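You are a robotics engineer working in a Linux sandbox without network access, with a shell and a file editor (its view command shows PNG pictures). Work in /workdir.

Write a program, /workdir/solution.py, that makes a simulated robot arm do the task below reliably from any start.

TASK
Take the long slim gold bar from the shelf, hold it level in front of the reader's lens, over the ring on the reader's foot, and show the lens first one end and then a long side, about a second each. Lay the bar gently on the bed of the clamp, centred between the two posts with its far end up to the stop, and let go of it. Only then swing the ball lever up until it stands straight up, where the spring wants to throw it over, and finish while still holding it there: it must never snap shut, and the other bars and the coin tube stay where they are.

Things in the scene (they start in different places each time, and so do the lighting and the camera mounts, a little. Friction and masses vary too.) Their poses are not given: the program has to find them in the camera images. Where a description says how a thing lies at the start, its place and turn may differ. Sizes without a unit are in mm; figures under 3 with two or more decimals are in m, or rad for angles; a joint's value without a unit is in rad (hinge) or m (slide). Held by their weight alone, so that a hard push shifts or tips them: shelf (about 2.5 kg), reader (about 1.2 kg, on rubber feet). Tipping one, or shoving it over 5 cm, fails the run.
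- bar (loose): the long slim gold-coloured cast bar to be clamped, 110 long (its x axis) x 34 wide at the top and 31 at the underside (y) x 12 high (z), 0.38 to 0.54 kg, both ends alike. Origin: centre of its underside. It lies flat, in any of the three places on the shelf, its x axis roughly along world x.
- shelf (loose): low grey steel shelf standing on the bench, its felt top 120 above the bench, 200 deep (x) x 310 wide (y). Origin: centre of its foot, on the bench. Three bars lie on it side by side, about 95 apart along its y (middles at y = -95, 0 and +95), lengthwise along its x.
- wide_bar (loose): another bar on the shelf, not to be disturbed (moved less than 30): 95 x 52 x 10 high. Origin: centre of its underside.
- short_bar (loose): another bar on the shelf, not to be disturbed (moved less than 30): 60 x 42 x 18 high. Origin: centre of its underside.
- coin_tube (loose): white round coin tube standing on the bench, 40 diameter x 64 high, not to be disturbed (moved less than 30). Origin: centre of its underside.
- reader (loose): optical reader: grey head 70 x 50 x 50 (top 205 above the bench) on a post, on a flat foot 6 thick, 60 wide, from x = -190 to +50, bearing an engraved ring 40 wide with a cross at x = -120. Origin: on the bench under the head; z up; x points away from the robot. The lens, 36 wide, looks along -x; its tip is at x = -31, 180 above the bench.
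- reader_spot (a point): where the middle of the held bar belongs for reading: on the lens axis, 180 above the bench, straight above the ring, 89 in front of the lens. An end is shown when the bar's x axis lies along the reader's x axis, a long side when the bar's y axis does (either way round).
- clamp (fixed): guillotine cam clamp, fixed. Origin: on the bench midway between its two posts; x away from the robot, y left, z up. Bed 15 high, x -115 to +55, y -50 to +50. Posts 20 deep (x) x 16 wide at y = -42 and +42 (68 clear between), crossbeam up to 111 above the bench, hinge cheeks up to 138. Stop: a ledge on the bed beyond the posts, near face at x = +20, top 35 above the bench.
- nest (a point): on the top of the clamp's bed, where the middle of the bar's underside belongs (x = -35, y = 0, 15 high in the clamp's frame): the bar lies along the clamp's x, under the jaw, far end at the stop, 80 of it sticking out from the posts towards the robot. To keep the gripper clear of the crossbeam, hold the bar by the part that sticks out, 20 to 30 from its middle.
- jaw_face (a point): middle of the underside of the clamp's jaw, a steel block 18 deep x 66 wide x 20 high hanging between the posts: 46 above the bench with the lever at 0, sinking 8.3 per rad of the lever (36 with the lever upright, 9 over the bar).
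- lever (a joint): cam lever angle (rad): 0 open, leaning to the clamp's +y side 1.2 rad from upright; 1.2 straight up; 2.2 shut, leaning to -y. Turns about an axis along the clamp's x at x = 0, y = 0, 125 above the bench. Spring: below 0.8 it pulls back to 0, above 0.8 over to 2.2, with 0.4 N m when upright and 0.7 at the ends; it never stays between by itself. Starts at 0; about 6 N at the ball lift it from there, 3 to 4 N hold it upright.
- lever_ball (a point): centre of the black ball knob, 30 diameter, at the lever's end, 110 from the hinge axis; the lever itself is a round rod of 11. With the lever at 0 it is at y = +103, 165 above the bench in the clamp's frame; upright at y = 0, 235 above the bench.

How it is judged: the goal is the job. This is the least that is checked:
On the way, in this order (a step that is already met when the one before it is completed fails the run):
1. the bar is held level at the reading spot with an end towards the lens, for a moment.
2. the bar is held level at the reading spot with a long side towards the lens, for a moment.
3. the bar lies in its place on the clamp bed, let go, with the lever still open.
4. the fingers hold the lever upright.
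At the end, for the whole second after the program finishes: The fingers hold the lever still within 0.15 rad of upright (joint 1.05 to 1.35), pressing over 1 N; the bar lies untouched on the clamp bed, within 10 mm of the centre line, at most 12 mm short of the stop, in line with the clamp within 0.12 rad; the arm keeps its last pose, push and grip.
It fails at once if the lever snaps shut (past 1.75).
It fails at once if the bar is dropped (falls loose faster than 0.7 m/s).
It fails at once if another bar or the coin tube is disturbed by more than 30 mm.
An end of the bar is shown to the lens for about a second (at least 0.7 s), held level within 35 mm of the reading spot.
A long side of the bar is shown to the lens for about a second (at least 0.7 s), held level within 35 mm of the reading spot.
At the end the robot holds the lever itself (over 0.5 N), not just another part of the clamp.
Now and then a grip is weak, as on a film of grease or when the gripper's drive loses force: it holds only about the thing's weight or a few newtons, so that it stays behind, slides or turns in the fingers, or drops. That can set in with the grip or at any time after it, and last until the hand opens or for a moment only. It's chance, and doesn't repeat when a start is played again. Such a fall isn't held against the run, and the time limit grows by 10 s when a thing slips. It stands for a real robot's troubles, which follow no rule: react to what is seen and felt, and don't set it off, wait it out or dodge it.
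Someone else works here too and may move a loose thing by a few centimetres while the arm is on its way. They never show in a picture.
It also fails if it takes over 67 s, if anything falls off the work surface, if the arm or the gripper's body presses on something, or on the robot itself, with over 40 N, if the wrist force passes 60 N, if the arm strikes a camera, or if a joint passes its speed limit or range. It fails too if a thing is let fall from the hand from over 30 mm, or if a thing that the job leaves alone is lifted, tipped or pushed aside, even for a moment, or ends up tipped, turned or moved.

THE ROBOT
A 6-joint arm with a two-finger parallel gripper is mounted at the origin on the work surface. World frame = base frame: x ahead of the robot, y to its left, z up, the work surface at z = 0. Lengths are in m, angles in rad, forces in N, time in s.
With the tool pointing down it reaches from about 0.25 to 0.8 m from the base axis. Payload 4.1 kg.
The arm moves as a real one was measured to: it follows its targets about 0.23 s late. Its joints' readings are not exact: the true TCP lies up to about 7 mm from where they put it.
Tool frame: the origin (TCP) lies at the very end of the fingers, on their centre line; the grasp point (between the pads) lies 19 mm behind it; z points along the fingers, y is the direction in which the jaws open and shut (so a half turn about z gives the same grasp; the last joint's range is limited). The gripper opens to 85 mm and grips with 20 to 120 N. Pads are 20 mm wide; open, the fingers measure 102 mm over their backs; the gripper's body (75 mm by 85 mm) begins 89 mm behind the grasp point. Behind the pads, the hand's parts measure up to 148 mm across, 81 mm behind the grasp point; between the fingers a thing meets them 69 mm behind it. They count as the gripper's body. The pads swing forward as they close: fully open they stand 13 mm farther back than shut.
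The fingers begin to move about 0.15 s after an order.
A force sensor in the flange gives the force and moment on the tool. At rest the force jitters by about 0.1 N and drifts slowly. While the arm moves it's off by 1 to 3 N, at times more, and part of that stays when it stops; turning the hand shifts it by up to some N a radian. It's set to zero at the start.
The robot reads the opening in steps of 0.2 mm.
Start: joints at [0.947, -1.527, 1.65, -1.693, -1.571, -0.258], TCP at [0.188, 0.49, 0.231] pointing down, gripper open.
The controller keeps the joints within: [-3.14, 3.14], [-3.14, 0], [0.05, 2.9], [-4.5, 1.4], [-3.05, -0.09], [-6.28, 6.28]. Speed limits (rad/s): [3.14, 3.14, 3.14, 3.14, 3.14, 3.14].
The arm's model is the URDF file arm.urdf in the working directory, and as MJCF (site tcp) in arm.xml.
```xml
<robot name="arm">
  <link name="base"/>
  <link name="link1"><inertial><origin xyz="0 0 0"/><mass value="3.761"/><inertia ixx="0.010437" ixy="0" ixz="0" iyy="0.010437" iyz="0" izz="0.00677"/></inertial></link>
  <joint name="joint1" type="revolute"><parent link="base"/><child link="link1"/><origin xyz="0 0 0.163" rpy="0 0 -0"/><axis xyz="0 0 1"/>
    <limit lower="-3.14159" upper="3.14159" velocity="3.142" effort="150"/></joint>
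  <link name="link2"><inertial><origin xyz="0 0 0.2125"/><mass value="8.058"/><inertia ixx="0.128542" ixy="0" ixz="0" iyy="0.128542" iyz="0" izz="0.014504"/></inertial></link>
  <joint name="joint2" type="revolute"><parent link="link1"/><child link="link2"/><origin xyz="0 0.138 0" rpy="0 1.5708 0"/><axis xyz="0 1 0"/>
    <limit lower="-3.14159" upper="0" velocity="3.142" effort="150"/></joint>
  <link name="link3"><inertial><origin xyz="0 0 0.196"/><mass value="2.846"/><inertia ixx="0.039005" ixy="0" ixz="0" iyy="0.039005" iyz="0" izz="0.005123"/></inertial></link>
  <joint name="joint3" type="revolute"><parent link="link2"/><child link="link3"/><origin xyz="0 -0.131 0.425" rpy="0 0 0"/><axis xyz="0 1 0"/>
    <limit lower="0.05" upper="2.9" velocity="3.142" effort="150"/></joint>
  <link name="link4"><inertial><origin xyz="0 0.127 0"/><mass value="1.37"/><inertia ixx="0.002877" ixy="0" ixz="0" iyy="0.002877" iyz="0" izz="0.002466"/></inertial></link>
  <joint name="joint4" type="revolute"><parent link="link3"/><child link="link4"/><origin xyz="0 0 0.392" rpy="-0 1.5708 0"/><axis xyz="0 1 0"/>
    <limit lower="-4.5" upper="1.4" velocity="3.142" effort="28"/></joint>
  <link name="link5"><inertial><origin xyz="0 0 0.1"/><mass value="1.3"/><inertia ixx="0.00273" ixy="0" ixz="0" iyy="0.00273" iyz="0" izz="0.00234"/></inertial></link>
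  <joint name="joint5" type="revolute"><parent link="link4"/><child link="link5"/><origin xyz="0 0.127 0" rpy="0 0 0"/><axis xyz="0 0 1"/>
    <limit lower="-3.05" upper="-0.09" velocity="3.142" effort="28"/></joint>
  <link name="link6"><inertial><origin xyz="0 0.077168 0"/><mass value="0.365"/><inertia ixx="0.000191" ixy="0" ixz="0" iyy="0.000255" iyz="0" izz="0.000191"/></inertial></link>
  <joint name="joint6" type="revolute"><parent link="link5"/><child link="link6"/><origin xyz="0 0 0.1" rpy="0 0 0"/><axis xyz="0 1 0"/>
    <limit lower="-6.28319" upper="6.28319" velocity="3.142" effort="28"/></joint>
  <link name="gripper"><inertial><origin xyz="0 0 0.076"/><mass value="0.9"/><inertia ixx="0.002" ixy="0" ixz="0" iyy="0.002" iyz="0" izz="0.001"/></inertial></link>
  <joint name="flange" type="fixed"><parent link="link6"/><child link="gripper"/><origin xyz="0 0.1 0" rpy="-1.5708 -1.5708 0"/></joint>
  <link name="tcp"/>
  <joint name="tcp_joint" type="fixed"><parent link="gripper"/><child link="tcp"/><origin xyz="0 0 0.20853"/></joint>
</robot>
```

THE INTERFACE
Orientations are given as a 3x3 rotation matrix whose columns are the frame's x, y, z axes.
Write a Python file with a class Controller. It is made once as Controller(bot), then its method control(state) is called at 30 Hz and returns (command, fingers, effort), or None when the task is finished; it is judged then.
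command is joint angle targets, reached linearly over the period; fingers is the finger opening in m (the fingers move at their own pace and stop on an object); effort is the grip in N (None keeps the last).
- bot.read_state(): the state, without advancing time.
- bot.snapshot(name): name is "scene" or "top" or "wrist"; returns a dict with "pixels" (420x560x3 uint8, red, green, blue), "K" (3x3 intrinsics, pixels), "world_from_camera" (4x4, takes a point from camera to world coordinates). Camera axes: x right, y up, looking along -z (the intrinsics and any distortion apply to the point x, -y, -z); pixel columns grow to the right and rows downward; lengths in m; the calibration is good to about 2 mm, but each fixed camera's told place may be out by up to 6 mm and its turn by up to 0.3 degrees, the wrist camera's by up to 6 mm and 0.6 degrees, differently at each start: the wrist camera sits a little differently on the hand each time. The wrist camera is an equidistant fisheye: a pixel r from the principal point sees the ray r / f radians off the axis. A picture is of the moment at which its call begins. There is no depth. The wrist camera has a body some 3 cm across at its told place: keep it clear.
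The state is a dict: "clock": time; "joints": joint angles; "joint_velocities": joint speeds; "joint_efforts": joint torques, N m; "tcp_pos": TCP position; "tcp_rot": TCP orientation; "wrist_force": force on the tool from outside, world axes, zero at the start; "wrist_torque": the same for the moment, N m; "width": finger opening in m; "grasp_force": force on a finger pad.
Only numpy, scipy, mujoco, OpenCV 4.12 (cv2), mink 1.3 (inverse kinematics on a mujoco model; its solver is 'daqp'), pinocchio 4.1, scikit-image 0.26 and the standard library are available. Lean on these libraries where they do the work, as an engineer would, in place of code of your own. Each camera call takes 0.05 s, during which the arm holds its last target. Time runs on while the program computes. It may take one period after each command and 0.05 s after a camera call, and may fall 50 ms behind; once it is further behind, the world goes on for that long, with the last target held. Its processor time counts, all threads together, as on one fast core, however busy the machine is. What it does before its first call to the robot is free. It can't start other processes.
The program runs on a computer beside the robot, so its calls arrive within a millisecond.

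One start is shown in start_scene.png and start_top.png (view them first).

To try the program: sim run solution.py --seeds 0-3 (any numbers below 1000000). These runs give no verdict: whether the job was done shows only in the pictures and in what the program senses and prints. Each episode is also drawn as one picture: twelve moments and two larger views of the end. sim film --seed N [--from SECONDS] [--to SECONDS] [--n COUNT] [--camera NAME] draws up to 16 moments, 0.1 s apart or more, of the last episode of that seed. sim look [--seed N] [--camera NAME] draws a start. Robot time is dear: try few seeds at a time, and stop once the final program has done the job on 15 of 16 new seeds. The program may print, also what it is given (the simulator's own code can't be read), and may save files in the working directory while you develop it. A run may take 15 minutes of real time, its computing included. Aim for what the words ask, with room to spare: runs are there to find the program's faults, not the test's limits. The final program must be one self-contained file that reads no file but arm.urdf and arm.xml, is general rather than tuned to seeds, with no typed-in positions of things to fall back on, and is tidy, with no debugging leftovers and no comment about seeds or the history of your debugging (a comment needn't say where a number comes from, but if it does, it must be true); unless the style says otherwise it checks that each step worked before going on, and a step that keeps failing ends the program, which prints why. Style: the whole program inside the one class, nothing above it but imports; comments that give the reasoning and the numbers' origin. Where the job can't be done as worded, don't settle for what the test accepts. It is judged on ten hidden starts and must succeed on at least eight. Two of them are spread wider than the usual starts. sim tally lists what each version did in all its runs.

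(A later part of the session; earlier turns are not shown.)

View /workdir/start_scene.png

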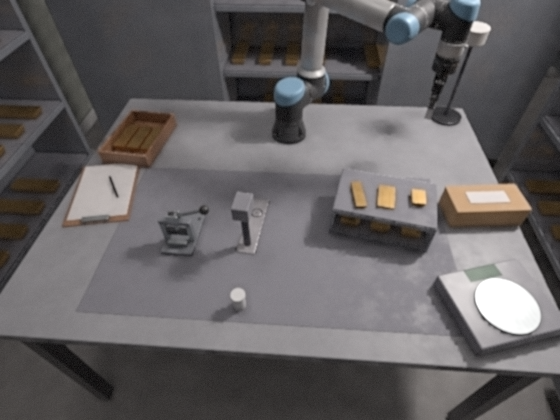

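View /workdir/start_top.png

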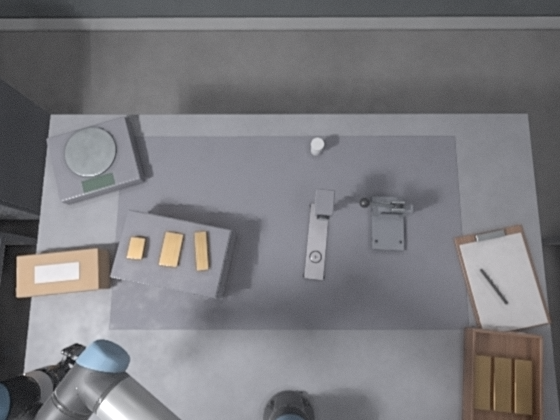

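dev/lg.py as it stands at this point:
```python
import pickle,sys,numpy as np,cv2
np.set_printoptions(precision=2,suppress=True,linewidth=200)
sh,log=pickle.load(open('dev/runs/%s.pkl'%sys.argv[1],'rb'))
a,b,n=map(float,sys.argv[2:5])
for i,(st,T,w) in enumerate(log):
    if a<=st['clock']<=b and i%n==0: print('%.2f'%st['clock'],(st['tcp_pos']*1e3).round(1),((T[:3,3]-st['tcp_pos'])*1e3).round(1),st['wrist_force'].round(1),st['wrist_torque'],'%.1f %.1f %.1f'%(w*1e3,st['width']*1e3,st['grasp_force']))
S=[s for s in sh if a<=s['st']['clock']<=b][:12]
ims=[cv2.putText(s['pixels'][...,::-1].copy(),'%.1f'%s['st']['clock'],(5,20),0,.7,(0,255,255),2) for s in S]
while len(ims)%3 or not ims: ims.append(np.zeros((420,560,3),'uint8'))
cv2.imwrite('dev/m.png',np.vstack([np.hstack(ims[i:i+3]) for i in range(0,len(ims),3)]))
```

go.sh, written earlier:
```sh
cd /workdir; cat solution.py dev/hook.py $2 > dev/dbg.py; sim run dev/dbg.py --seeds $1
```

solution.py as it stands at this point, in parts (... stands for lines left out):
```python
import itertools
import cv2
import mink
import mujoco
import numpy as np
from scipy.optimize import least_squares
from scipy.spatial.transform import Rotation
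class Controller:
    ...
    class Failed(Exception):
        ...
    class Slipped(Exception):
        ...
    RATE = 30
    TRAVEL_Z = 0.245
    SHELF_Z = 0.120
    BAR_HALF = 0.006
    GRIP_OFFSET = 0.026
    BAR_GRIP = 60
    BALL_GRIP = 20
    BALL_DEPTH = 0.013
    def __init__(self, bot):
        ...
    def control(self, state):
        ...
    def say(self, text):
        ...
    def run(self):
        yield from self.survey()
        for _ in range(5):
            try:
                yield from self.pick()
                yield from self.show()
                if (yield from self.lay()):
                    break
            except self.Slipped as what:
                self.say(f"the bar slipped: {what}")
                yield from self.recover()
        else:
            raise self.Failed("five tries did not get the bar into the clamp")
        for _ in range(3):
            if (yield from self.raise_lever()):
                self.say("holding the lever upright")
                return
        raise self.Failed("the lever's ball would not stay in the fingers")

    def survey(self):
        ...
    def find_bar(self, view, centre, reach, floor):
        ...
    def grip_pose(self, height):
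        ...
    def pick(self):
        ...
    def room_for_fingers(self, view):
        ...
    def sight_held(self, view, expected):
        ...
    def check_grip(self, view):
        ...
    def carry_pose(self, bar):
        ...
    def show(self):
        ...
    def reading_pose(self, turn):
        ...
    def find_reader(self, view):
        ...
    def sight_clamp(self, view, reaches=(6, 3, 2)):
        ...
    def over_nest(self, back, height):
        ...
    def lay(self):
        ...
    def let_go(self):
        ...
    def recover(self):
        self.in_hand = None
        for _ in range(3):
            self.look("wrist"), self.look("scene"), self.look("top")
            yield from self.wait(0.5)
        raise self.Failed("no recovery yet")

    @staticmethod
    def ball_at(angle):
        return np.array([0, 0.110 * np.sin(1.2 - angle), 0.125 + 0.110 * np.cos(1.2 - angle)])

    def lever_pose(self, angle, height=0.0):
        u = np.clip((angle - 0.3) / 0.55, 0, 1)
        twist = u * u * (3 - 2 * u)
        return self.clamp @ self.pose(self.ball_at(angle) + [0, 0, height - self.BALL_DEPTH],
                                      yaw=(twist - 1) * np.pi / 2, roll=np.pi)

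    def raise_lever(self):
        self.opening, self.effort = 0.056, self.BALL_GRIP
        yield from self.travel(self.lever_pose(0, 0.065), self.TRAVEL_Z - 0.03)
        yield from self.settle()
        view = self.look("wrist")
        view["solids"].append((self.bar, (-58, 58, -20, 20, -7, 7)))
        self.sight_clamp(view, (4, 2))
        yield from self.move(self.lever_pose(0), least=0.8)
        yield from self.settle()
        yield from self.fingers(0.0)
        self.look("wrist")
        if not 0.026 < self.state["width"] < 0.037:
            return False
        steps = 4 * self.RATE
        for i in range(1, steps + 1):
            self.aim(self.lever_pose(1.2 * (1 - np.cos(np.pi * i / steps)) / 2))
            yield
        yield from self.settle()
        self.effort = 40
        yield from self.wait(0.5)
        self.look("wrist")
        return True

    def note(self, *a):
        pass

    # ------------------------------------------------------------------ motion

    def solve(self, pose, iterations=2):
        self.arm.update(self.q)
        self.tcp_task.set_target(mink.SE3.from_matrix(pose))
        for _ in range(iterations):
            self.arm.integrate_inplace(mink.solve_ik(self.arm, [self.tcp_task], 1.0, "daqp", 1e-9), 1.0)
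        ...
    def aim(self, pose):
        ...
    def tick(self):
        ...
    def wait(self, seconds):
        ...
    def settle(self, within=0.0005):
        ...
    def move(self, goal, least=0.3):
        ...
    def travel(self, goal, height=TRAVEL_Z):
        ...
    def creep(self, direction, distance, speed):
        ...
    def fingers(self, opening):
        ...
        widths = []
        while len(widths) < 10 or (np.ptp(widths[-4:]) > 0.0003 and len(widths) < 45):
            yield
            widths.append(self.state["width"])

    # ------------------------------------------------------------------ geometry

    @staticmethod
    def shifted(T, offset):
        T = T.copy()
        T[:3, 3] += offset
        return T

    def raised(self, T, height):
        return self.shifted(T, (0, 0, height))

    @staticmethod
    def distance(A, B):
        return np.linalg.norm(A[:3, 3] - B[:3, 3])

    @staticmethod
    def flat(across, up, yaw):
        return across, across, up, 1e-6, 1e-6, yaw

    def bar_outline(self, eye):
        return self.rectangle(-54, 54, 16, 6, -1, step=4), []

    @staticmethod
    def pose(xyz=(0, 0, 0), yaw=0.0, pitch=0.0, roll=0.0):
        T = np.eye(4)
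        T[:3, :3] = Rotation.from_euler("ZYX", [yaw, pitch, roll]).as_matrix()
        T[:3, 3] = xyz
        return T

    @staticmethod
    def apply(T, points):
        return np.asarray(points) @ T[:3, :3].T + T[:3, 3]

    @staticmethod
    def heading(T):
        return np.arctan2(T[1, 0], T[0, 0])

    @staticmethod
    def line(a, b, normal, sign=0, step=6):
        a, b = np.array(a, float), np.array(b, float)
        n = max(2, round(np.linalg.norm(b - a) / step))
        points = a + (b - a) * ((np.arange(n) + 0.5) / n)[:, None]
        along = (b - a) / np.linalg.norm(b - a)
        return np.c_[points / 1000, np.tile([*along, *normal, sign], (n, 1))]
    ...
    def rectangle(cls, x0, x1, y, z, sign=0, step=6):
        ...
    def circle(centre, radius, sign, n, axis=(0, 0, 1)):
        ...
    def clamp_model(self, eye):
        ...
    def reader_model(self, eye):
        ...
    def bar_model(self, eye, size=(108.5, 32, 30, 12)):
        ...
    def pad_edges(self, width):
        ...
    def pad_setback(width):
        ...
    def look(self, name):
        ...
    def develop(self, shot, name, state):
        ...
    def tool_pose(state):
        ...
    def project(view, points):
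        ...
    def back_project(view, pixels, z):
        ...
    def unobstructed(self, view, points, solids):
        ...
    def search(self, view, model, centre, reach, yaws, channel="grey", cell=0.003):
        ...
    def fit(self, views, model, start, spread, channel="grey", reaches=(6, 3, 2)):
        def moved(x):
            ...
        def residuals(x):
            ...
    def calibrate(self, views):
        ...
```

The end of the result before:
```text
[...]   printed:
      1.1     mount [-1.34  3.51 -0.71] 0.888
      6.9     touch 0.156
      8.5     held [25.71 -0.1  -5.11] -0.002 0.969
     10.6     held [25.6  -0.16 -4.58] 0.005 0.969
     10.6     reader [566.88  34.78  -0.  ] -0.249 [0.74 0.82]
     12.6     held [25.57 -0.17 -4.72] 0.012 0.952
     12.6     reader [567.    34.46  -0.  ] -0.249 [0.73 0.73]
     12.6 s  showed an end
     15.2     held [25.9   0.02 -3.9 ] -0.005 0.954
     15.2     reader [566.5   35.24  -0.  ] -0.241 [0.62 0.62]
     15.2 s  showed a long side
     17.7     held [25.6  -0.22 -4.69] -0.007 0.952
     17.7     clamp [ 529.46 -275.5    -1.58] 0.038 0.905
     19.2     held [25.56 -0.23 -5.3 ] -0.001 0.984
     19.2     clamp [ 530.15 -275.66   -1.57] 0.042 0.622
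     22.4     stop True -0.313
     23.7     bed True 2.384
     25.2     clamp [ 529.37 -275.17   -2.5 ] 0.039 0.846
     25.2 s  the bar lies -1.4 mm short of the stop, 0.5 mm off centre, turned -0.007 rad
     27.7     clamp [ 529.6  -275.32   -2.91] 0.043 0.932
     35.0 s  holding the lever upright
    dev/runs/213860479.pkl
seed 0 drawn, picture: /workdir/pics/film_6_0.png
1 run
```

```bash
cd /workdir; python dev/lg.py 213860479 21.8 36 4
```

View /workdir/dev/m.png

View /workdir/pics/film_6_0.png

```text
21.87 [ 466.4 -278.2   20.7] [ 2.1 -0.2  0.4] [ 5.7 -5.1 -4.5] [-0.19 -0.06 -0.07] 0.0 27.9 59.8
22.00 [ 467.4 -278.1   20.7] [ 2.1 -0.2  0.4] [ 5.1 -4.9 -4.6] [-0.19 -0.05 -0.06] 0.0 27.9 59.8
22.13 [ 468.3 -278.1   20.7] [ 2.1 -0.2  0.4] [ 5.2 -5.2 -4.9] [-0.19 -0.05 -0.06] 0.0 27.9 59.8
22.27 [ 469.2 -278.    20.7] [ 2.1 -0.2  0.4] [ 5.2 -4.9 -4.7] [-0.19 -0.05 -0.06] 0.0 27.9 59.8
22.40 [ 469.6 -278.1   20.6] [-0.5 -0.3  0.6] [-1.  -5.5 -4.3] [-0.36  1.76  0.01] 0.0 27.9 59.9
22.53 [ 469.4 -278.1   20.6] [-1.1 -0.3  0.5] [ 4.1 -5.1 -4.8] [-0.24  0.33 -0.05] 0.0 27.9 59.9
22.67 [ 468.8 -278.1   20.7] [-0.5 -0.3  0.4] [ 5.  -5.4 -5. ] [-0.19 -0.05 -0.07] 0.0 27.9 59.8
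22.80 [ 468.3 -278.1   20.7] [ 0.  -0.3 -0.1] [ 5.5 -5.  -5.2] [-0.19 -0.05 -0.07] 0.0 27.9 59.8
22.93 [ 468.1 -278.1   20.6] [ 0.2 -0.2 -0.9] [ 5.4 -4.7 -5.1] [-0.19 -0.06 -0.06] 0.0 27.9 59.8
23.07 [ 468.1 -278.1   20. ] [ 0.3 -0.3 -1.2] [ 5.  -5.4 -4.7] [-0.2  -0.06 -0.07] 0.0 27.9 59.8
23.20 [ 468.  -278.1   19.2] [ 0.3 -0.3 -1.3] [ 5.  -5.1 -4.9] [-0.18 -0.05 -0.06] 0.0 27.9 59.8
23.33 [ 468.  -278.1   18.3] [ 0.3 -0.3 -1.4] [ 5.4 -5.  -4.9] [-0.19 -0.06 -0.06] 0.0 27.9 59.8
23.47 [ 468.  -278.1   17.4] [ 0.3 -0.3 -1.4] [ 5.3 -5.5 -4.9] [-0.18 -0.06 -0.06] 0.0 27.9 59.8
23.60 [ 468.1 -278.1   16.5] [ 0.3 -0.2 -1.4] [ 5.5 -5.1 -3.6] [-0.17 -0.09 -0.06] 0.0 27.9 59.9
23.73 [ 468.4 -278.4   16.3] [-0.   0.   0.3] [ 3.5 -4.3  5.2] [ 0.26  0.34 -0.03] 54.0 27.9 60.7
23.87 [ 468.2 -278.2   16.1] [ 0.1 -0.1  0.4] [ 5.1 -5.2 -0.5] [-0.17 -0.16 -0.06] 54.0 33.9 0.0
24.00 [ 468.3 -278.4   16.4] [-0.  -0.   0.1] [ 5.1 -5.5 -0.2] [-0.19 -0.17 -0.06] 54.0 53.3 0.0
24.13 [ 468.3 -278.4   16.5] [-0.  -0.   0.2] [ 5.5 -5.4 -0.4] [-0.19 -0.18 -0.07] 54.0 54.1 0.0
24.27 [ 468.3 -278.3   16.6] [-2.7 -0.1 11.8] [ 5.5 -5.4 -0.4] [-0.19 -0.18 -0.06] 54.0 54.1 0.0
24.40 [ 467.1 -278.3   20.8] [-9.8 -0.6 43.6] [ 5.5 -5.3 -1.5] [-0.18 -0.21 -0.06] 54.0 54.1 0.0
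24.53 [ 463.  -278.6   39.3] [-16.1  -0.6  70.1] [ 5.4 -6.4 -0.5] [-0.17 -0.22 -0.07] 54.0 54.1 0.0
24.67 [ 455.9 -279.7   73.1] [-16.1   0.2  66.8] [ 4.3 -4.4 -0.4] [-0.19 -0.18 -0.05] 54.0 54.1 0.0
24.80 [ 448.2 -280.5  109. ] [-9.8  0.9 37.6] [ 4.1 -5.3  0.9] [-0.19 -0.16 -0.06] 54.0 54.1 0.0
24.93 [ 442.6 -280.4  132.1] [-4.2  0.8 14.4] [ 5.2 -4.5  0.3] [-0.17 -0.16 -0.06] 54.0 54.1 0.0
25.07 [ 439.9 -280.   141.6] [-1.5  0.4  4.9] [ 5.8 -5.1 -0.1] [-0.19 -0.17 -0.07] 54.0 54.1 0.0
25.20 [ 438.9 -279.8  144.9] [-0.5  0.1  1.8] [ 5.5 -5.3 -0.2] [-0.17 -0.17 -0.06] 56.0 54.1 0.0
25.38 [ 438.4 -279.6  146.3] [-0.1  0.  14.6] [ 5.3 -5.2 -0.9] [-0.18 -0.18 -0.06] 56.0 54.1 0.0
25.52 [ 438.3 -279.5  151.6] [ 0.1 -0.1 41.7] [ 5.7 -5.9 -2.1] [-0.18 -0.17 -0.06] 56.0 56.0 0.0
25.65 [ 438.5 -279.8  170.1] [-0.2  0.2 43.6] [ 5.3 -5.3 -1.1] [-0.18 -0.19 -0.07] 56.0 56.0 0.0
25.78 [ 438.9 -280.2  193.5] [-0.5  0.6 21.5] [ 5.4 -4.5  0.6] [-0.18 -0.18 -0.06] 56.0 56.0 0.0
25.92 [ 438.8 -280.   207.1] [0.9 1.9 7.8] [ 5.6 -5.1  0. ] [-0.17 -0.18 -0.06] 56.0 56.0 0.0
26.05 [ 439.  -279.2  212.4] [4.6 6.1 2.6] [ 5.  -5.8  0.3] [-0.19 -0.16 -0.07] 56.0 56.0 0.0
26.18 [ 441.  -276.5  214.1] [10.  12.4  0.8] [ 4.8 -6.2 -0.6] [-0.23 -0.15 -0.06] 56.0 56.0 0.0
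26.32 [ 445.6 -270.9  214.7] [15.7 19.4  0.2] [ 5.1 -7.2 -0.4] [-0.25 -0.14 -0.07] 56.0 56.0 0.0
26.45 [ 453.1 -261.7  214.8] [20.5 25.4 -0.1] [ 5.7 -8.2 -0.3] [-0.28 -0.16 -0.09] 56.0 56.0 0.0
26.58 [ 463.3 -249.4  214.8] [23.5 29.3 -0.2] [ 5.2 -9.6  0.2] [-0.32 -0.15 -0.1 ] 56.0 56.0 0.0
26.72 [ 475.3 -234.8  214.7] [24.3 30.3 -0.2] [  3.9 -10.5  -0.2] [-0.36 -0.15 -0.11] 56.0 56.0 0.0
26.85 [ 488.  -219.3  214.7] [22.5 28.3 -0.2] [  1.1 -11.2  -0.7] [-0.39 -0.12 -0.11] 56.0 56.0 0.0
26.98 [ 500.  -204.5  214.6] [18.6 23.4 -0.2] [  1.3 -13.7  -0.1] [-0.4  -0.11 -0.12] 56.0 56.0 0.0
27.12 [ 510.1 -192.   214.5] [13.3 16.7 -0.1] [  3.1 -12.1  -0.9] [-0.42 -0.07 -0.14] 56.0 56.0 0.0
27.25 [ 517.6 -182.6  214.5] [ 7.6  9.6 -0.1] [  1.3 -14.1  -1.1] [-0.42 -0.05 -0.14] 56.0 56.0 0.0
27.38 [ 522.1 -176.9  214.4] [ 3.3  4.1 -0. ] [  0.5 -13.5  -0.8] [-0.43 -0.04 -0.13] 56.0 56.0 0.0
27.52 [ 524.2 -174.2  214.4] [ 1.2  1.5 -0. ] [  0.6 -13.    0.4] [-0.45 -0.01 -0.13] 56.0 56.0 0.0
27.65 [ 525.  -173.2  214.4] [ 0.4  0.5 -0. ] [ -0.2 -13.8  -0.1] [-0.46  0.02 -0.13] 56.0 56.0 0.0
27.83 [ 525.3 -172.8  214.4] [ 0.1  0.1 -1.1] [ -0.7 -13.6  -0.3] [-0.47  0.02 -0.13] 56.0 56.0 0.0
27.97 [ 525.4 -172.8  214. ] [-0.   0.  -9.6] [ -0.6 -14.1  -0.2] [-0.47  0.02 -0.14] 56.0 56.0 0.0
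28.10 [ 525.5 -172.8  210.2] [ -0.2   0.  -23.5] [  0.6 -13.8   0.9] [-0.47 -0.   -0.14] 56.0 56.0 0.0
28.23 [ 525.6 -172.9  199.7] [ -0.3   0.1 -32.7] [ -0.6 -13.6  -0.1] [-0.47 -0.   -0.14] 56.0 56.0 0.0
28.37 [ 525.6 -173.   183.5] [ -0.4   0.1 -30.4] [ -0.4 -13.1   0.7] [-0.46 -0.   -0.13] 56.0 56.0 0.0
28.50 [ 525.5 -173.   167.2] [ -0.3   0.1 -18.2] [ -0.8 -14.4  -0.3] [-0.47 -0.   -0.13] 56.0 56.0 0.0
28.63 [ 525.3 -172.9  156.2] [-0.1  0.  -7.3] [  0.4 -13.5  -0.5] [-0.46 -0.01 -0.12] 56.0 56.0 0.0
28.77 [ 525.2 -172.9  151.5] [-0.   0.  -2.5] [ -0.1 -13.7  -0.1] [-0.46 -0.   -0.12] 56.0 56.0 0.0
28.90 [ 525.2 -172.9  149.8] [-0.   0.  -0.8] [ -0.1 -13.7   0.1] [-0.46  0.   -0.13] 56.0 56.0 0.0
29.03 [ 525.2 -172.9  149.2] [-0.   0.  -0.3] [ -0.  -13.6   0.2] [-0.46  0.01 -0.13] 0.0 56.0 0.0
29.17 [ 525.2 -172.9  149. ] [-0.  -0.  -0.1] [  0.  -13.9  -0.1] [-0.46 -0.   -0.13] 0.0 50.1 0.0
29.30 [ 525.2 -172.9  149. ] [-0. -0. -0.] [ -1.3 -13.3   2. ] [-0.42  0.67 -0.13] 0.0 30.1 1.6
29.43 [ 524.9 -172.9  149.2] [ 0.3  0.  -0.2] [ -5.4 -12.7   5.8] [-0.15  1.66 -0.15] 0.0 27.9 21.6
29.62 [ 524.9 -172.9  149.2] [ 0.3 -0.2  0.3] [ -5.5 -12.5   5.4] [-0.15  1.64 -0.14] 0.0 27.9 21.6
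29.75 [ 524.9 -172.9  149.2] [ 0.3 -0.6  1.4] [ -3.9 -12.2   2.5] [-0.14  1.31 -0.14] 0.0 27.9 21.4
29.88 [ 524.8 -173.   149.4] [ 0.5 -1.3  3. ] [ -1.7 -12.2  -5.5] [-0.06  0.56 -0.14] 0.0 27.9 20.8
30.02 [ 524.8 -173.3  150.4] [ 0.5 -2.   4.5] [ -1.2 -11.8  -6.2] [ 0.01  0.42 -0.14] 0.0 27.9 20.7
30.15 [ 524.8 -174.1  152.2] [ 0.5 -2.7  5.6] [ -1.5 -11.9  -5.7] [ 0.1   0.42 -0.14] 0.0 27.9 20.7
30.28 [ 524.9 -175.2  154.6] [ 0.6 -3.4  6.7] [ -0.8 -11.   -6. ] [ 0.23  0.43 -0.14] 0.0 27.9 20.7
30.42 [ 524.9 -176.6  157.6] [ 0.6 -4.2  7.6] [ -0.6 -11.1  -6.4] [ 0.37  0.44 -0.14] 0.0 27.9 20.7
30.55 [ 525.  -178.3  161.1] [ 0.6 -5.1  8.4] [ -1.2 -11.1  -6.2] [ 0.56  0.45 -0.15] 0.0 27.9 20.7
30.68 [ 525.1 -180.5  165. ] [ 0.6 -6.1  9. ] [-1.8 -9.9 -5.1] [ 0.73  0.49 -0.14] 0.0 27.9 20.8
30.82 [ 525.3 -183.2  169.2] [ 0.7 -7.   9.4] [-1.6 -9.4 -4.6] [ 0.91  0.56 -0.13] 0.0 27.9 20.8
30.95 [ 525.4 -186.3  173.7] [ 0.7 -8.   9.6] [-2.5 -8.8 -3.2] [ 1.07  0.64 -0.17] 0.0 27.9 20.8
31.08 [ 525.6 -189.9  178.4] [ 0.7 -8.9  9.6] [-2.  -9.  -3.4] [ 0.98  0.73 -0.48] 0.0 27.9 20.9
31.22 [ 525.8 -194.1  183.1] [ 0.7 -9.6  9.4] [-0.6 -9.  -2.9] [ 0.85  0.66 -0.71] 0.0 27.9 20.9
31.35 [ 526.2 -199.   187.8] [  0.6 -10.    9.1] [  3.3 -12.3  -5.8] [-0.21 -0.43 -0.73] 0.0 27.9 20.6
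31.48 [ 526.9 -204.3  192.3] [  0.1 -10.4   8.5] [ 11.3 -15.4  -9.1] [-1.38 -2.92 -0.79] 0.0 27.9 20.4
31.62 [ 528.  -209.6  196.8] [ -0.8 -11.    7.7] [ 22.2 -12.2  -7.6] [-0.62 -5.56 -0.78] 0.0 27.7 20.6
31.75 [ 529.2 -214.7  201.3] [ -1.7 -11.9   6.4] [28.5 -2.8 -1.9] [ 1.19 -7.19 -0.84] 0.0 27.7 20.9
31.88 [ 529.8 -219.8  205.4] [ -2.  -12.7   5.1] [26.7  4.3  5.3] [ 3.26 -6.54 -0.77] 0.0 27.7 21.4
32.02 [ 529.7 -225.5  208.8] [ -1.7 -13.    3.9] [18.8  5.9 11.5] [ 3.71 -4.14 -0.65] 0.0 27.7 21.7
32.15 [ 529.4 -231.5  211.5] [ -1.1 -12.8   3.1] [13.1  6.3 11.8] [ 3.8  -2.45 -0.53] 0.0 27.7 21.9
32.28 [ 529.3 -237.5  213.6] [ -0.8 -12.3   2.5] [11.8  5.1  9. ] [ 3.47 -1.9  -0.28] 0.0 27.7 21.9
32.42 [ 529.3 -243.3  215.3] [ -0.6 -11.6   1.9] [ 9.5  6.2 13.9] [ 3.83 -1.41 -0.21] 0.0 27.7 22.4
32.55 [ 529.4 -248.9  216.6] [ -0.5 -10.7   1.4] [10.7  3.   8.8] [ 3.01 -1.67 -0.07] 0.0 27.7 22.2
32.68 [ 529.6 -254.1  217.6] [-0.5 -9.7  0.9] [9.9 2.3 9.6] [ 2.76 -1.46 -0.05] 0.0 27.7 22.2
32.82 [ 529.7 -258.8  218.3] [-0.5 -8.6  0.5] [9.7 0.9 8.5] [ 2.4  -1.43 -0.05] 0.0 27.7 22.2
32.95 [ 529.8 -263.   218.7] [-0.4 -7.4  0.2] [10.5 -0.3  5.1] [ 1.94 -1.59 -0.03] 0.0 27.7 22.1
33.08 [ 529.9 -266.6  219.1] [-0.5 -6.  -0.1] [10.5 -0.7  3.8] [ 1.71 -1.6  -0.04] 0.0 27.7 21.9
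33.22 [ 530.  -269.5  219.3] [-0.5 -4.7 -0.2] [10.4 -0.8  5.4] [ 1.72 -1.37 -0.07] 0.0 27.7 22.0
33.35 [ 530.1 -271.8  219.4] [-0.5 -3.3 -0.3] [11.1 -2.   3.7] [ 1.47 -1.55 -0.05] 0.0 27.7 21.9
33.48 [ 530.2 -273.3  219.3] [-0.6 -2.  -0.2] [10.7 -1.1  2.3] [ 1.49 -1.64 -0.02] 0.0 27.7 21.9
33.62 [ 530.2 -274.2  219.3] [-0.6 -1.1 -0.2] [10.2 -1.7  2.9] [ 1.44 -1.49 -0.05] 0.0 27.7 22.0
33.75 [ 530.2 -274.6  219.4] [-0.6 -0.8 -0.3] [10.2 -1.7  3.2] [ 1.51 -1.49 -0.06] 0.0 27.7 22.0
33.88 [ 530.2 -274.7  219.4] [-0.6 -0.7 -0.3] [ 9.9 -1.5  3.4] [ 1.58 -1.48 -0.06] 0.0 27.7 22.0
34.02 [ 530.2 -274.7  219.4] [-0.6 -0.6 -0.3] [ 9.7 -1.1  3.4] [ 1.6  -1.47 -0.07] 0.0 27.7 22.0
34.15 [ 530.2 -274.7  219.4] [-0.6 -0.6 -0.3] [10.4 -1.3  3.4] [ 1.61 -1.48 -0.07] 0.0 27.7 22.0
34.28 [ 530.2 -274.7  219.4] [-0.6 -0.6 -0.3] [ 9.9 -1.2  3.7] [ 1.61 -1.48 -0.07] 0.0 27.7 22.0
34.42 [ 530.2 -274.7  219.4] [-0.6 -0.6 -0.3] [ 9.7 -1.4  3.5] [ 1.61 -1.48 -0.06] 0.0 27.7 22.0
34.55 [ 530.2 -274.6  219.6] [-0.6 -0.7 -0.5] [9.  0.2 6.4] [ 2.22 -1.18 -0.07] 0.0 26.3 44.5
34.68 [ 530.2 -274.6  219.6] [-0.6 -0.8 -0.5] [ 9.1 -0.3  6.4] [ 2.2  -1.18 -0.07] 0.0 26.3 44.5
34.82 [ 530.2 -274.6  219.6] [-0.6 -0.7 -0.5] [ 8.8 -0.1  6.3] [ 2.2  -1.19 -0.06] 0.0 26.3 44.5
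34.95 [ 530.2 -274.6  219.6] [-0.6 -0.7 -0.5] [ 9.1 -0.   6.4] [ 2.2  -1.19 -0.07] 0.0 26.3 44.5
```

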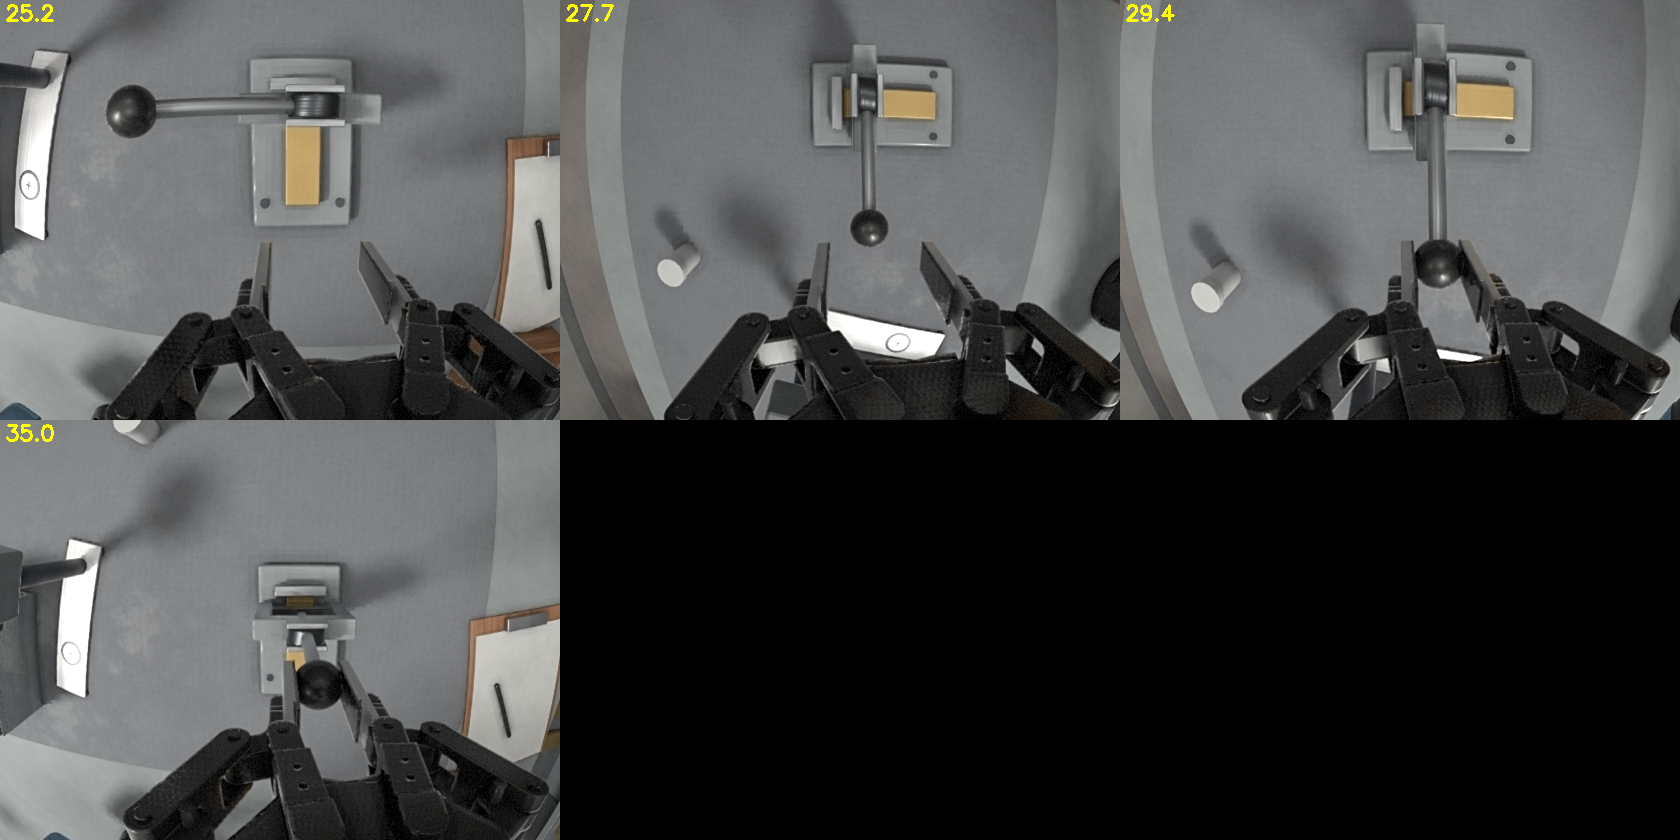

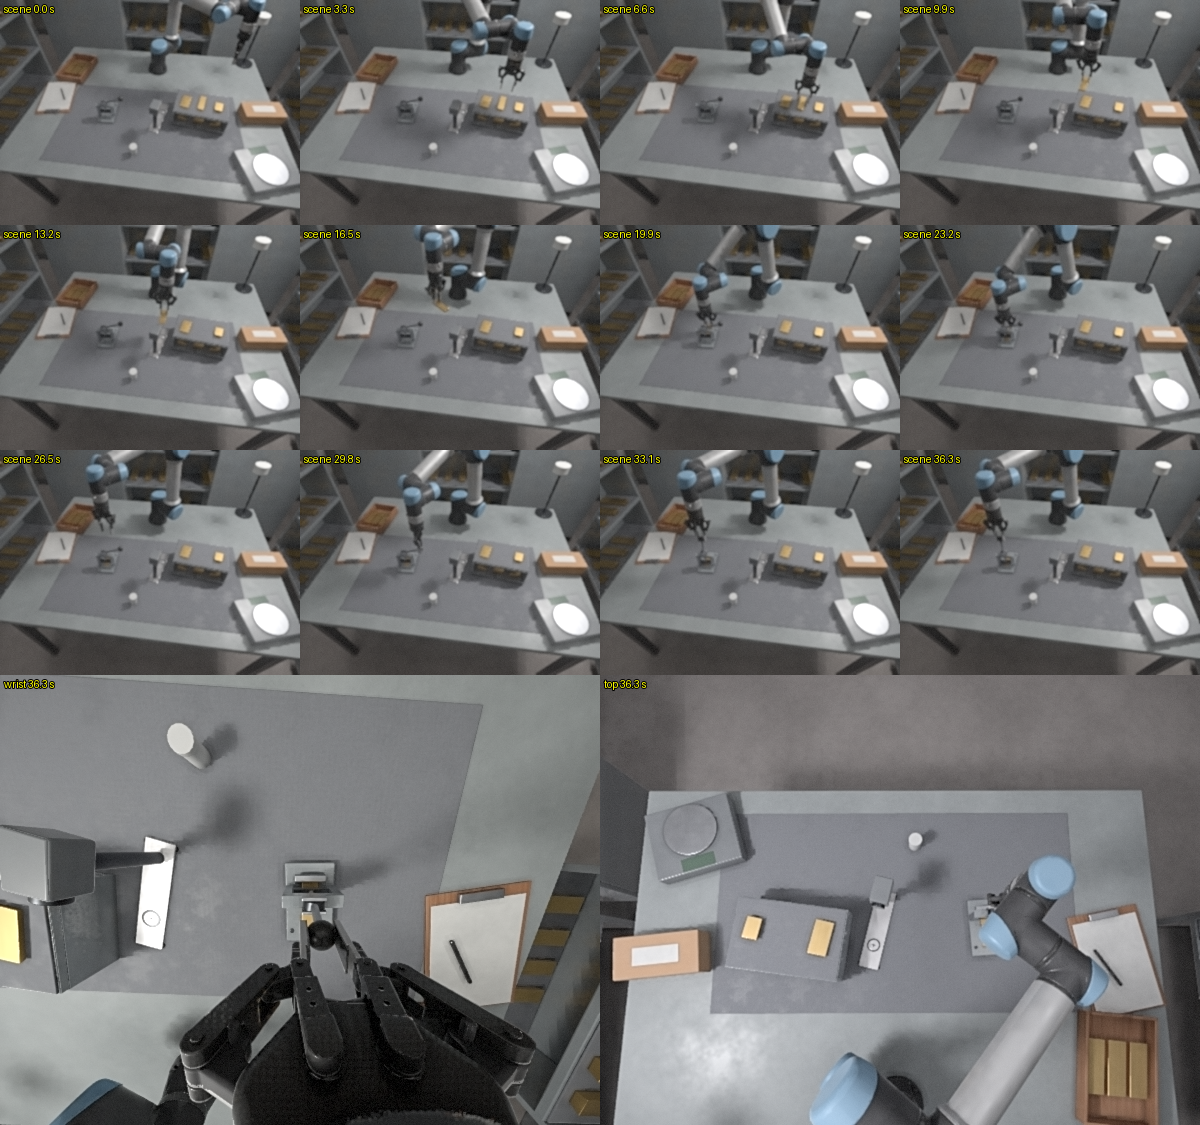

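```bash
cd /workdir; python - <<'E'
s=open('solution.py').read()
a=s.index('    def lever_pose');b=s.index('    def note')
s=s[:a]+'''    @staticmethod
    def twist_at(angle):
        u = np.clip((angle - 0.3) / 0.55, 0, 1)
        return u * u * (3 - 2 * u)

    def lever_pose(self, angle, height=0.0):
        return self.clamp @ self.pose(self.ball_at(angle) + [0, 0, height - self.BALL_DEPTH],
                                      yaw=(self.twist_at(angle) - 1) * np.pi / 2, roll=np.pi)

    def raise_lever(self, zero_turned):
        self.opening, self.effort = 0.056, self.BALL_GRIP
        yield from self.travel(self.lever_pose(0, 0.065), self.TRAVEL_Z - 0.03)
        yield from self.settle()
        view = self.look("wrist")
        view["solids"].append((self.bar, (-58, 58, -20, 20, -7, 7)))
        self.sight_clamp(view, (4, 2))
        yield from self.move(self.lever_pose(0), least=0.8)
        yield from self.settle()
        zero = np.mean(self.forces[-5:], 0)
        yield from self.fingers(0.0)
        if not 0.024 < self.state["width"] < 0.037:
            return False
        give = np.zeros(2)
        angles = 1.2 * (1 - np.cos(np.linspace(0, np.pi, 5 * self.RATE))) / 2
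        for angle in np.r_[angles, np.full(self.RATE, 1.2)]:
            twist = 1 + (self.heading(np.linalg.inv(self.clamp) @ self.tool_pose(self.state))) / (np.pi / 2)
            force = self.forces[-1] - zero - twist * (zero_turned - zero)
            axes = np.array([(1, 0, 0), (0, np.sin(1.2 - angle), np.cos(1.2 - angle))]) @ self.clamp[:3, :3].T
            load = axes @ force
            give = np.clip(give + 0.0003 * (load - np.clip(load, -3, 3)) / self.RATE, -0.005, 0.005)
            self.aim(self.shifted(self.lever_pose(angle), give @ axes))
            yield
        self.note("give", give * 1000)
        self.look("wrist")
        return True

'''+s[b:]
s=s.replace('''        for _ in range(3):
            if (yield from self.raise_lever()):''','''        zero = np.mean(self.forces[-5:], 0)
        for _ in range(3):
            if (yield from self.raise_lever(zero)):''')
open('solution.py','w').write(s)
E
bash dev/go.sh 1-8
```

```text
seed 1: ran (37.26 s, 0.71 s of it while the program computed)
  peaks (forces smoothed over 0.04 s; joint_speed as a share of its limit): {'wrist_N': 29.19, 'joint_speed': 0.63}
  printed:
      1.2     mount [ 4.99  2.68 -0.2 ] 0.918
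      7.1     touch 0.786
      8.7     held [25.77  0.05 -4.27] 0.0 0.969
     10.6     held [25.74  0.07 -4.04] 0.009 0.984
     10.6     reader [697.59 -27.53   0.  ] -0.119 [0.33 0.71]
     12.6     held [25.68  0.11 -3.58] 0.01 0.984
     12.6     reader [698.26 -27.27  -0.  ] -0.119 [0.61 0.62]
     12.6 s  showed an end
     15.2     held [25.78  0.06 -3.44] -0.008 0.984
     15.2     reader [698.34 -25.91  -0.  ] -0.123 [0.6 0.6]
     15.2 s  showed a long side
     17.4     held [25.65 -0.06 -4.35] 0.004 1.0
     17.4     clamp [ 666.38 -216.56   -1.84] 0.094 0.861
     18.9     held [25.74 -0.08 -5.05] 0.016 1.0
     18.9     clamp [ 666.72 -216.1    -1.11] 0.098 0.846
     22.1     stop True 0.055
     24.2     bed True 2.232
     25.7     clamp [ 666.14 -216.14   -1.7 ] 0.093 0.856
     25.7 s  the bar lies 0.0 mm short of the stop, -0.1 mm off centre, turned 0.001 rad
     28.2     clamp [ 665.33 -215.55   -2.07] 0.095 0.972
     35.9     give [5.   3.29]
     35.9 s  holding the lever upright
    dev/runs/213936791.pkl
seed 2: ran (37.87 s, 0.68 s of it while the program computed)
  peaks (forces smoothed over 0.04 s; joint_speed as a share of its limit): {'wrist_N': 27.87, 'joint_speed': 0.62}; upsets: ['reader was moved 19 mm at 21.0 s']
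  printed:
      1.1     mount [0.52 4.33 2.61] 0.849
      7.5     touch -4.748
      9.2     held [25.47 -0.11 -2.19] 0.031 0.984
     11.5     held [25.41 -0.02 -0.9 ] 0.031 0.984
     11.5     reader [695.65 -91.07  -0.  ] -0.089 [0.31 0.83]
     13.6     held [25.42 -0.02 -0.85] 0.029 0.952
     13.6     reader [695.98 -90.62  -0.  ] -0.088 [0.8 0.8]
     13.6 s  showed an end
     16.2     held [25.77  0.37  1.05] 0.038 1.0
     16.2     reader [695.61 -89.71  -0.  ] -0.088 [0.76 0.76]
     16.2 s  showed a long side
     18.6     held [25.46  0.04 -0.22] 0.027 0.984
     18.6     clamp [ 653.75 -269.96   -1.64] -0.108 0.924
     20.1     held [25.39 -0.04 -0.97] 0.02 0.984
     20.1     clamp [ 653.87 -269.26   -0.95] -0.102 0.812
     23.2     stop True -0.058
     24.8     bed True 0.709
     26.3     clamp [ 653.55 -269.5    -1.56] -0.108 0.914
     26.3 s  the bar lies -1.3 mm short of the stop, 0.5 mm off centre, turned -0.002 rad
     28.8     clamp [ 652.69 -269.59   -1.21] -0.106 0.949
     36.5     give [4.93 2.78]
     36.5 s  holding the lever upright
    dev/runs/213943149.pkl
seed 3: stopped at 33.39 s: the force at the wrist passed 60 N (33.39 s, 0.75 s of it while the program computed)
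  peaks (forces smoothed over 0.04 s; joint_speed as a share of its limit): {'wrist_N': 60.2, 'joint_speed': 0.63}; upsets: ['reader was moved 25 mm at 11.1 s']
  printed:
      1.2     mount [ 0.52 -2.41 -1.06] 0.888
      7.6     touch -2.838
      9.2     held [25.65  0.01 -4.29] -0.023 0.984
     11.5     held [25.66 -0.06 -4.01] -0.036 0.984
     11.5     reader [636.75 -60.47  -0.  ] -0.258 [0.3  0.74]
     13.6     held [25.54  0.02 -3.46] -0.039 0.984
     13.6     reader [635.13 -61.02  -0.  ] -0.255 [0.72 0.72]
     13.6 s  showed an end
     16.2     held [25.98  0.34 -2.17] -0.034 0.984
     16.2     reader [634.2  -58.95   0.  ] -0.261 [0.53 0.54]
     16.2 s  showed a long side
     18.5     held [25.78  0.06 -3.48] -0.044 0.984
     18.5     clamp [ 655.13 -260.95    0.03] 0.189 0.815
     20.0     held [25.79  0.01 -4.26] -0.047 1.0
     20.0     clamp [ 654.74 -261.64    0.27] 0.184 0.674
     23.1     stop True -0.536
     24.6     bed True 1.112
     26.1     clamp [ 654.24 -261.2    -0.25] 0.19 0.733
     26.1 s  the bar lies -0.9 mm short of the stop, 0.3 mm off centre, turned -0.014 rad
     28.6     clamp [ 654.29 -265.17    1.64] 0.189 0.792
seed 4: ran (37.14 s, 0.72 s of it while the program computed)
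  peaks (forces smoothed over 0.04 s; joint_speed as a share of its limit): {'wrist_N': 26.42, 'joint_speed': 0.63}
  printed:
      1.2     mount [ 0.69 -2.37  3.93] 0.884
      7.1     touch -1.057
      8.8     held [25.91 -0.2  -5.17] 0.006 1.0
     11.0     held [25.97  0.16 -2.36] 0.005 1.0
     11.0     reader [696.47 -28.67   0.  ] 0.098 [0.7  0.69]
     13.1     held [25.8   0.19 -2.38] 0.005 1.0
     13.1     reader [697.72 -28.74  -0.  ] 0.097 [0.63 0.63]
     13.1 s  showed an end
     15.6     held [25.79 -0.25 -3.33] -0.032 1.0
     15.6     reader [696.81 -27.95  -0.  ] 0.091 [0.53 0.53]
     15.6 s  showed a long side
     18.0     held [25.68  0.12 -1.73] -0.034 0.984
     18.0     clamp [ 562.42 -289.83   -1.29] -0.019 0.808
     19.5     held [25.76  0.09 -2.18] -0.041 1.0
     19.5     clamp [ 563.47 -288.99   -2.59] -0.012 0.6
     22.6     stop True -0.362
     24.1     bed True 1.389
     25.6     clamp [ 562.44 -289.05   -2.05] -0.02 0.669
     25.6 s  the bar lies 0.8 mm short of the stop, -0.2 mm off centre, turned 0.002 rad
     28.1     clamp [ 562.2  -288.46   -2.73] -0.019 0.86
     35.8     give [4.56 2.89]
     35.8 s  holding the lever upright
    dev/runs/213935159.pkl
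seed 5: ran (37.86 s, 0.71 s of it while the program computed)
  peaks (forces smoothed over 0.04 s; joint_speed as a share of its limit): {'wrist_N': 28.82, 'joint_speed': 0.63}
  printed:
      1.2     mount [-1.14 -4.86  2.1 ] 0.871
      7.4     touch -2.475
      9.1     held [25.91  0.01 -5.32] 0.016 1.0
     11.3     held [26.01  1.23  1.62] 0.034 0.912
     11.3     reader [582.18  -0.92  -0.  ] 0.016 [0.81 0.81]
     13.4     held [25.96  1.28  1.81] 0.04 0.965
     13.4     reader [582.28  -1.39  -0.  ] 0.011 [0.71 0.69]
     13.4 s  showed an end
     16.0     held [26.25  0.18 -3.38] 0.024 1.0
     16.0     reader [582.04  -0.29  -0.  ] 0.017 [0.66 0.66]
     16.0 s  showed a long side
     18.2     held [25.83 -0.42 -5.85] 0.011 1.0
     18.2     clamp [ 547.98 -215.45   -1.84] 0.077 0.816
     19.7     held [25.87 -0.45 -6.58] 0.007 1.0
     19.7     clamp [ 548.23 -215.27   -1.78] 0.078 0.686
     22.9     stop True -0.228
     24.7     bed True 4.037
     26.3     clamp [ 547.77 -215.05   -1.79] 0.076 0.763
     26.3 s  the bar lies -0.7 mm short of the stop, -0.2 mm off centre, turned -0.008 rad
     28.8     clamp [ 546.86 -215.73   -1.81] 0.075 0.881
     36.5     give [5.   2.49]
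     36.5 s  holding the lever upright
    dev/runs/213975175.pkl
seed 6: ran (36.83 s, 0.68 s of it while the program computed)
  peaks (forces smoothed over 0.04 s; joint_speed as a share of its limit): {'wrist_N': 32.76, 'joint_speed': 0.63}
  printed:
      1.1     mount [-1.13  0.04 -3.38] 0.897
      6.9     touch 0.555
      8.6     held [25.8   0.06 -4.7 ] -0.004 0.984
     10.6     held [25.68  0.06 -4.23] 0.0 1.0
     10.6     reader [707.63  10.39  -0.  ] 0.054 [0.8  0.76]
     12.7     held [25.64  0.2  -3.81] 0.0 1.0
     12.7     reader [707.18  10.35  -0.  ] 0.055 [0.79 0.79]
     12.7 s  showed an end
     15.2     held [25.84 -0.04 -4.29] -0.028 1.0
     15.2     reader [706.23  11.55  -0.  ] 0.056 [0.65 0.67]
     15.2 s  showed a long side
     17.5     held [25.64  0.11 -3.52] -0.003 1.0
     17.5     clamp [ 635.98 -198.46   -0.9 ] 0.115 0.918
     19.0     held [25.74  0.02 -4.23] -0.008 0.984
     19.0     clamp [ 635.14 -198.69   -1.24] 0.115 0.73
     22.2     stop True 0.536
     23.8     bed True 1.07
     25.3     clamp [ 635.16 -198.13   -1.4 ] 0.113 0.856
     25.3 s  the bar lies -0.3 mm short of the stop, -0.4 mm off centre, turned -0.002 rad
     27.8     clamp [ 634.67 -199.77   -0.62] 0.114 0.847
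     35.5     give [5.   2.66]
     35.5 s  holding the lever upright
    dev/runs/213976102.pkl
seed 7: ran (36.33 s, 0.78 s of it while the program computed)
  peaks (forces smoothed over 0.04 s; joint_speed as a share of its limit): {'wrist_N': 24.56, 'joint_speed': 0.63}
  printed:
      1.2     mount [ 2.88  0.73 -2.8 ] 0.918
      6.7     touch 2.169
      8.3     held [25.66  0.06 -3.4 ] 0.066 1.0
     10.7     held [25.71  0.1  -2.86] 0.065 1.0
     10.7     reader [698.72 -76.4   -0.  ] -0.174 [0.63 0.71]
     12.8     held [25.66  0.14 -2.68] 0.058 1.0
     12.8     reader [699.46 -75.6   -0.  ] -0.171 [0.62 0.62]
     12.8 s  showed an end
     15.4     held [25.45  0.06 -3.1 ] 0.046 1.0
     15.4     reader [700.5  -75.27  -0.  ] -0.174 [0.51 0.52]
     15.4 s  showed a long side
     17.6     held [25.73 -0.04 -3.19] 0.053 1.0
     17.6     clamp [ 573.99 -241.15   -2.42] -0.008 0.823
     19.1     held [25.65 -0.11 -4.46] 0.047 1.0
     19.1     clamp [ 574.92 -239.48   -2.61] -0.004 0.829
     22.2     stop True -0.208
     23.2     bed True 4.865
     24.8     clamp [ 574.1  -240.25   -2.37] -0.008 0.801
     24.8 s  the bar lies 0.1 mm short of the stop, -0.6 mm off centre, turned -0.000 rad
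     27.3     clamp [ 573.13 -237.41   -3.66] -0.008 0.921
     35.0     give [5.  3.1]
     35.0 s  holding the lever upright
    dev/runs/213980601.pkl
seed 8: ran (13.72 s, 0.74 s of it while the program computed)
  peaks (forces smoothed over 0.04 s; joint_speed as a share of its limit): {'wrist_N': 10.85, 'joint_speed': 0.34}
  printed:
      1.2     mount [ 3.41  1.8  -1.24] 1.0
      6.7     touch 0.842
      8.3     held [25.72 -0.05 -4.96] 0.014 1.0
     10.4     held [24.55  0.45  6.15] 0.132 1.0
     10.4 s  the bar slipped: it has moved in the fingers
     12.4 s  giving up: no recovery yet
    dev/runs/213969241.pkl
seed 1 drawn, picture: /workdir/pics/film_14_1.png
seed 2 drawn, picture: /workdir/pics/film_14_2.png
seed 3 drawn, picture: /workdir/pics/film_14_3.png
seed 4 drawn, picture: /workdir/pics/film_14_4.png
seed 5 drawn, picture: /workdir/pics/film_14_5.png
seed 6 drawn, picture: /workdir/pics/film_14_6.png
seed 7 drawn, picture: /workdir/pics/film_14_7.png
seed 8 drawn, picture: /workdir/pics/film_14_8.png
8 run
```

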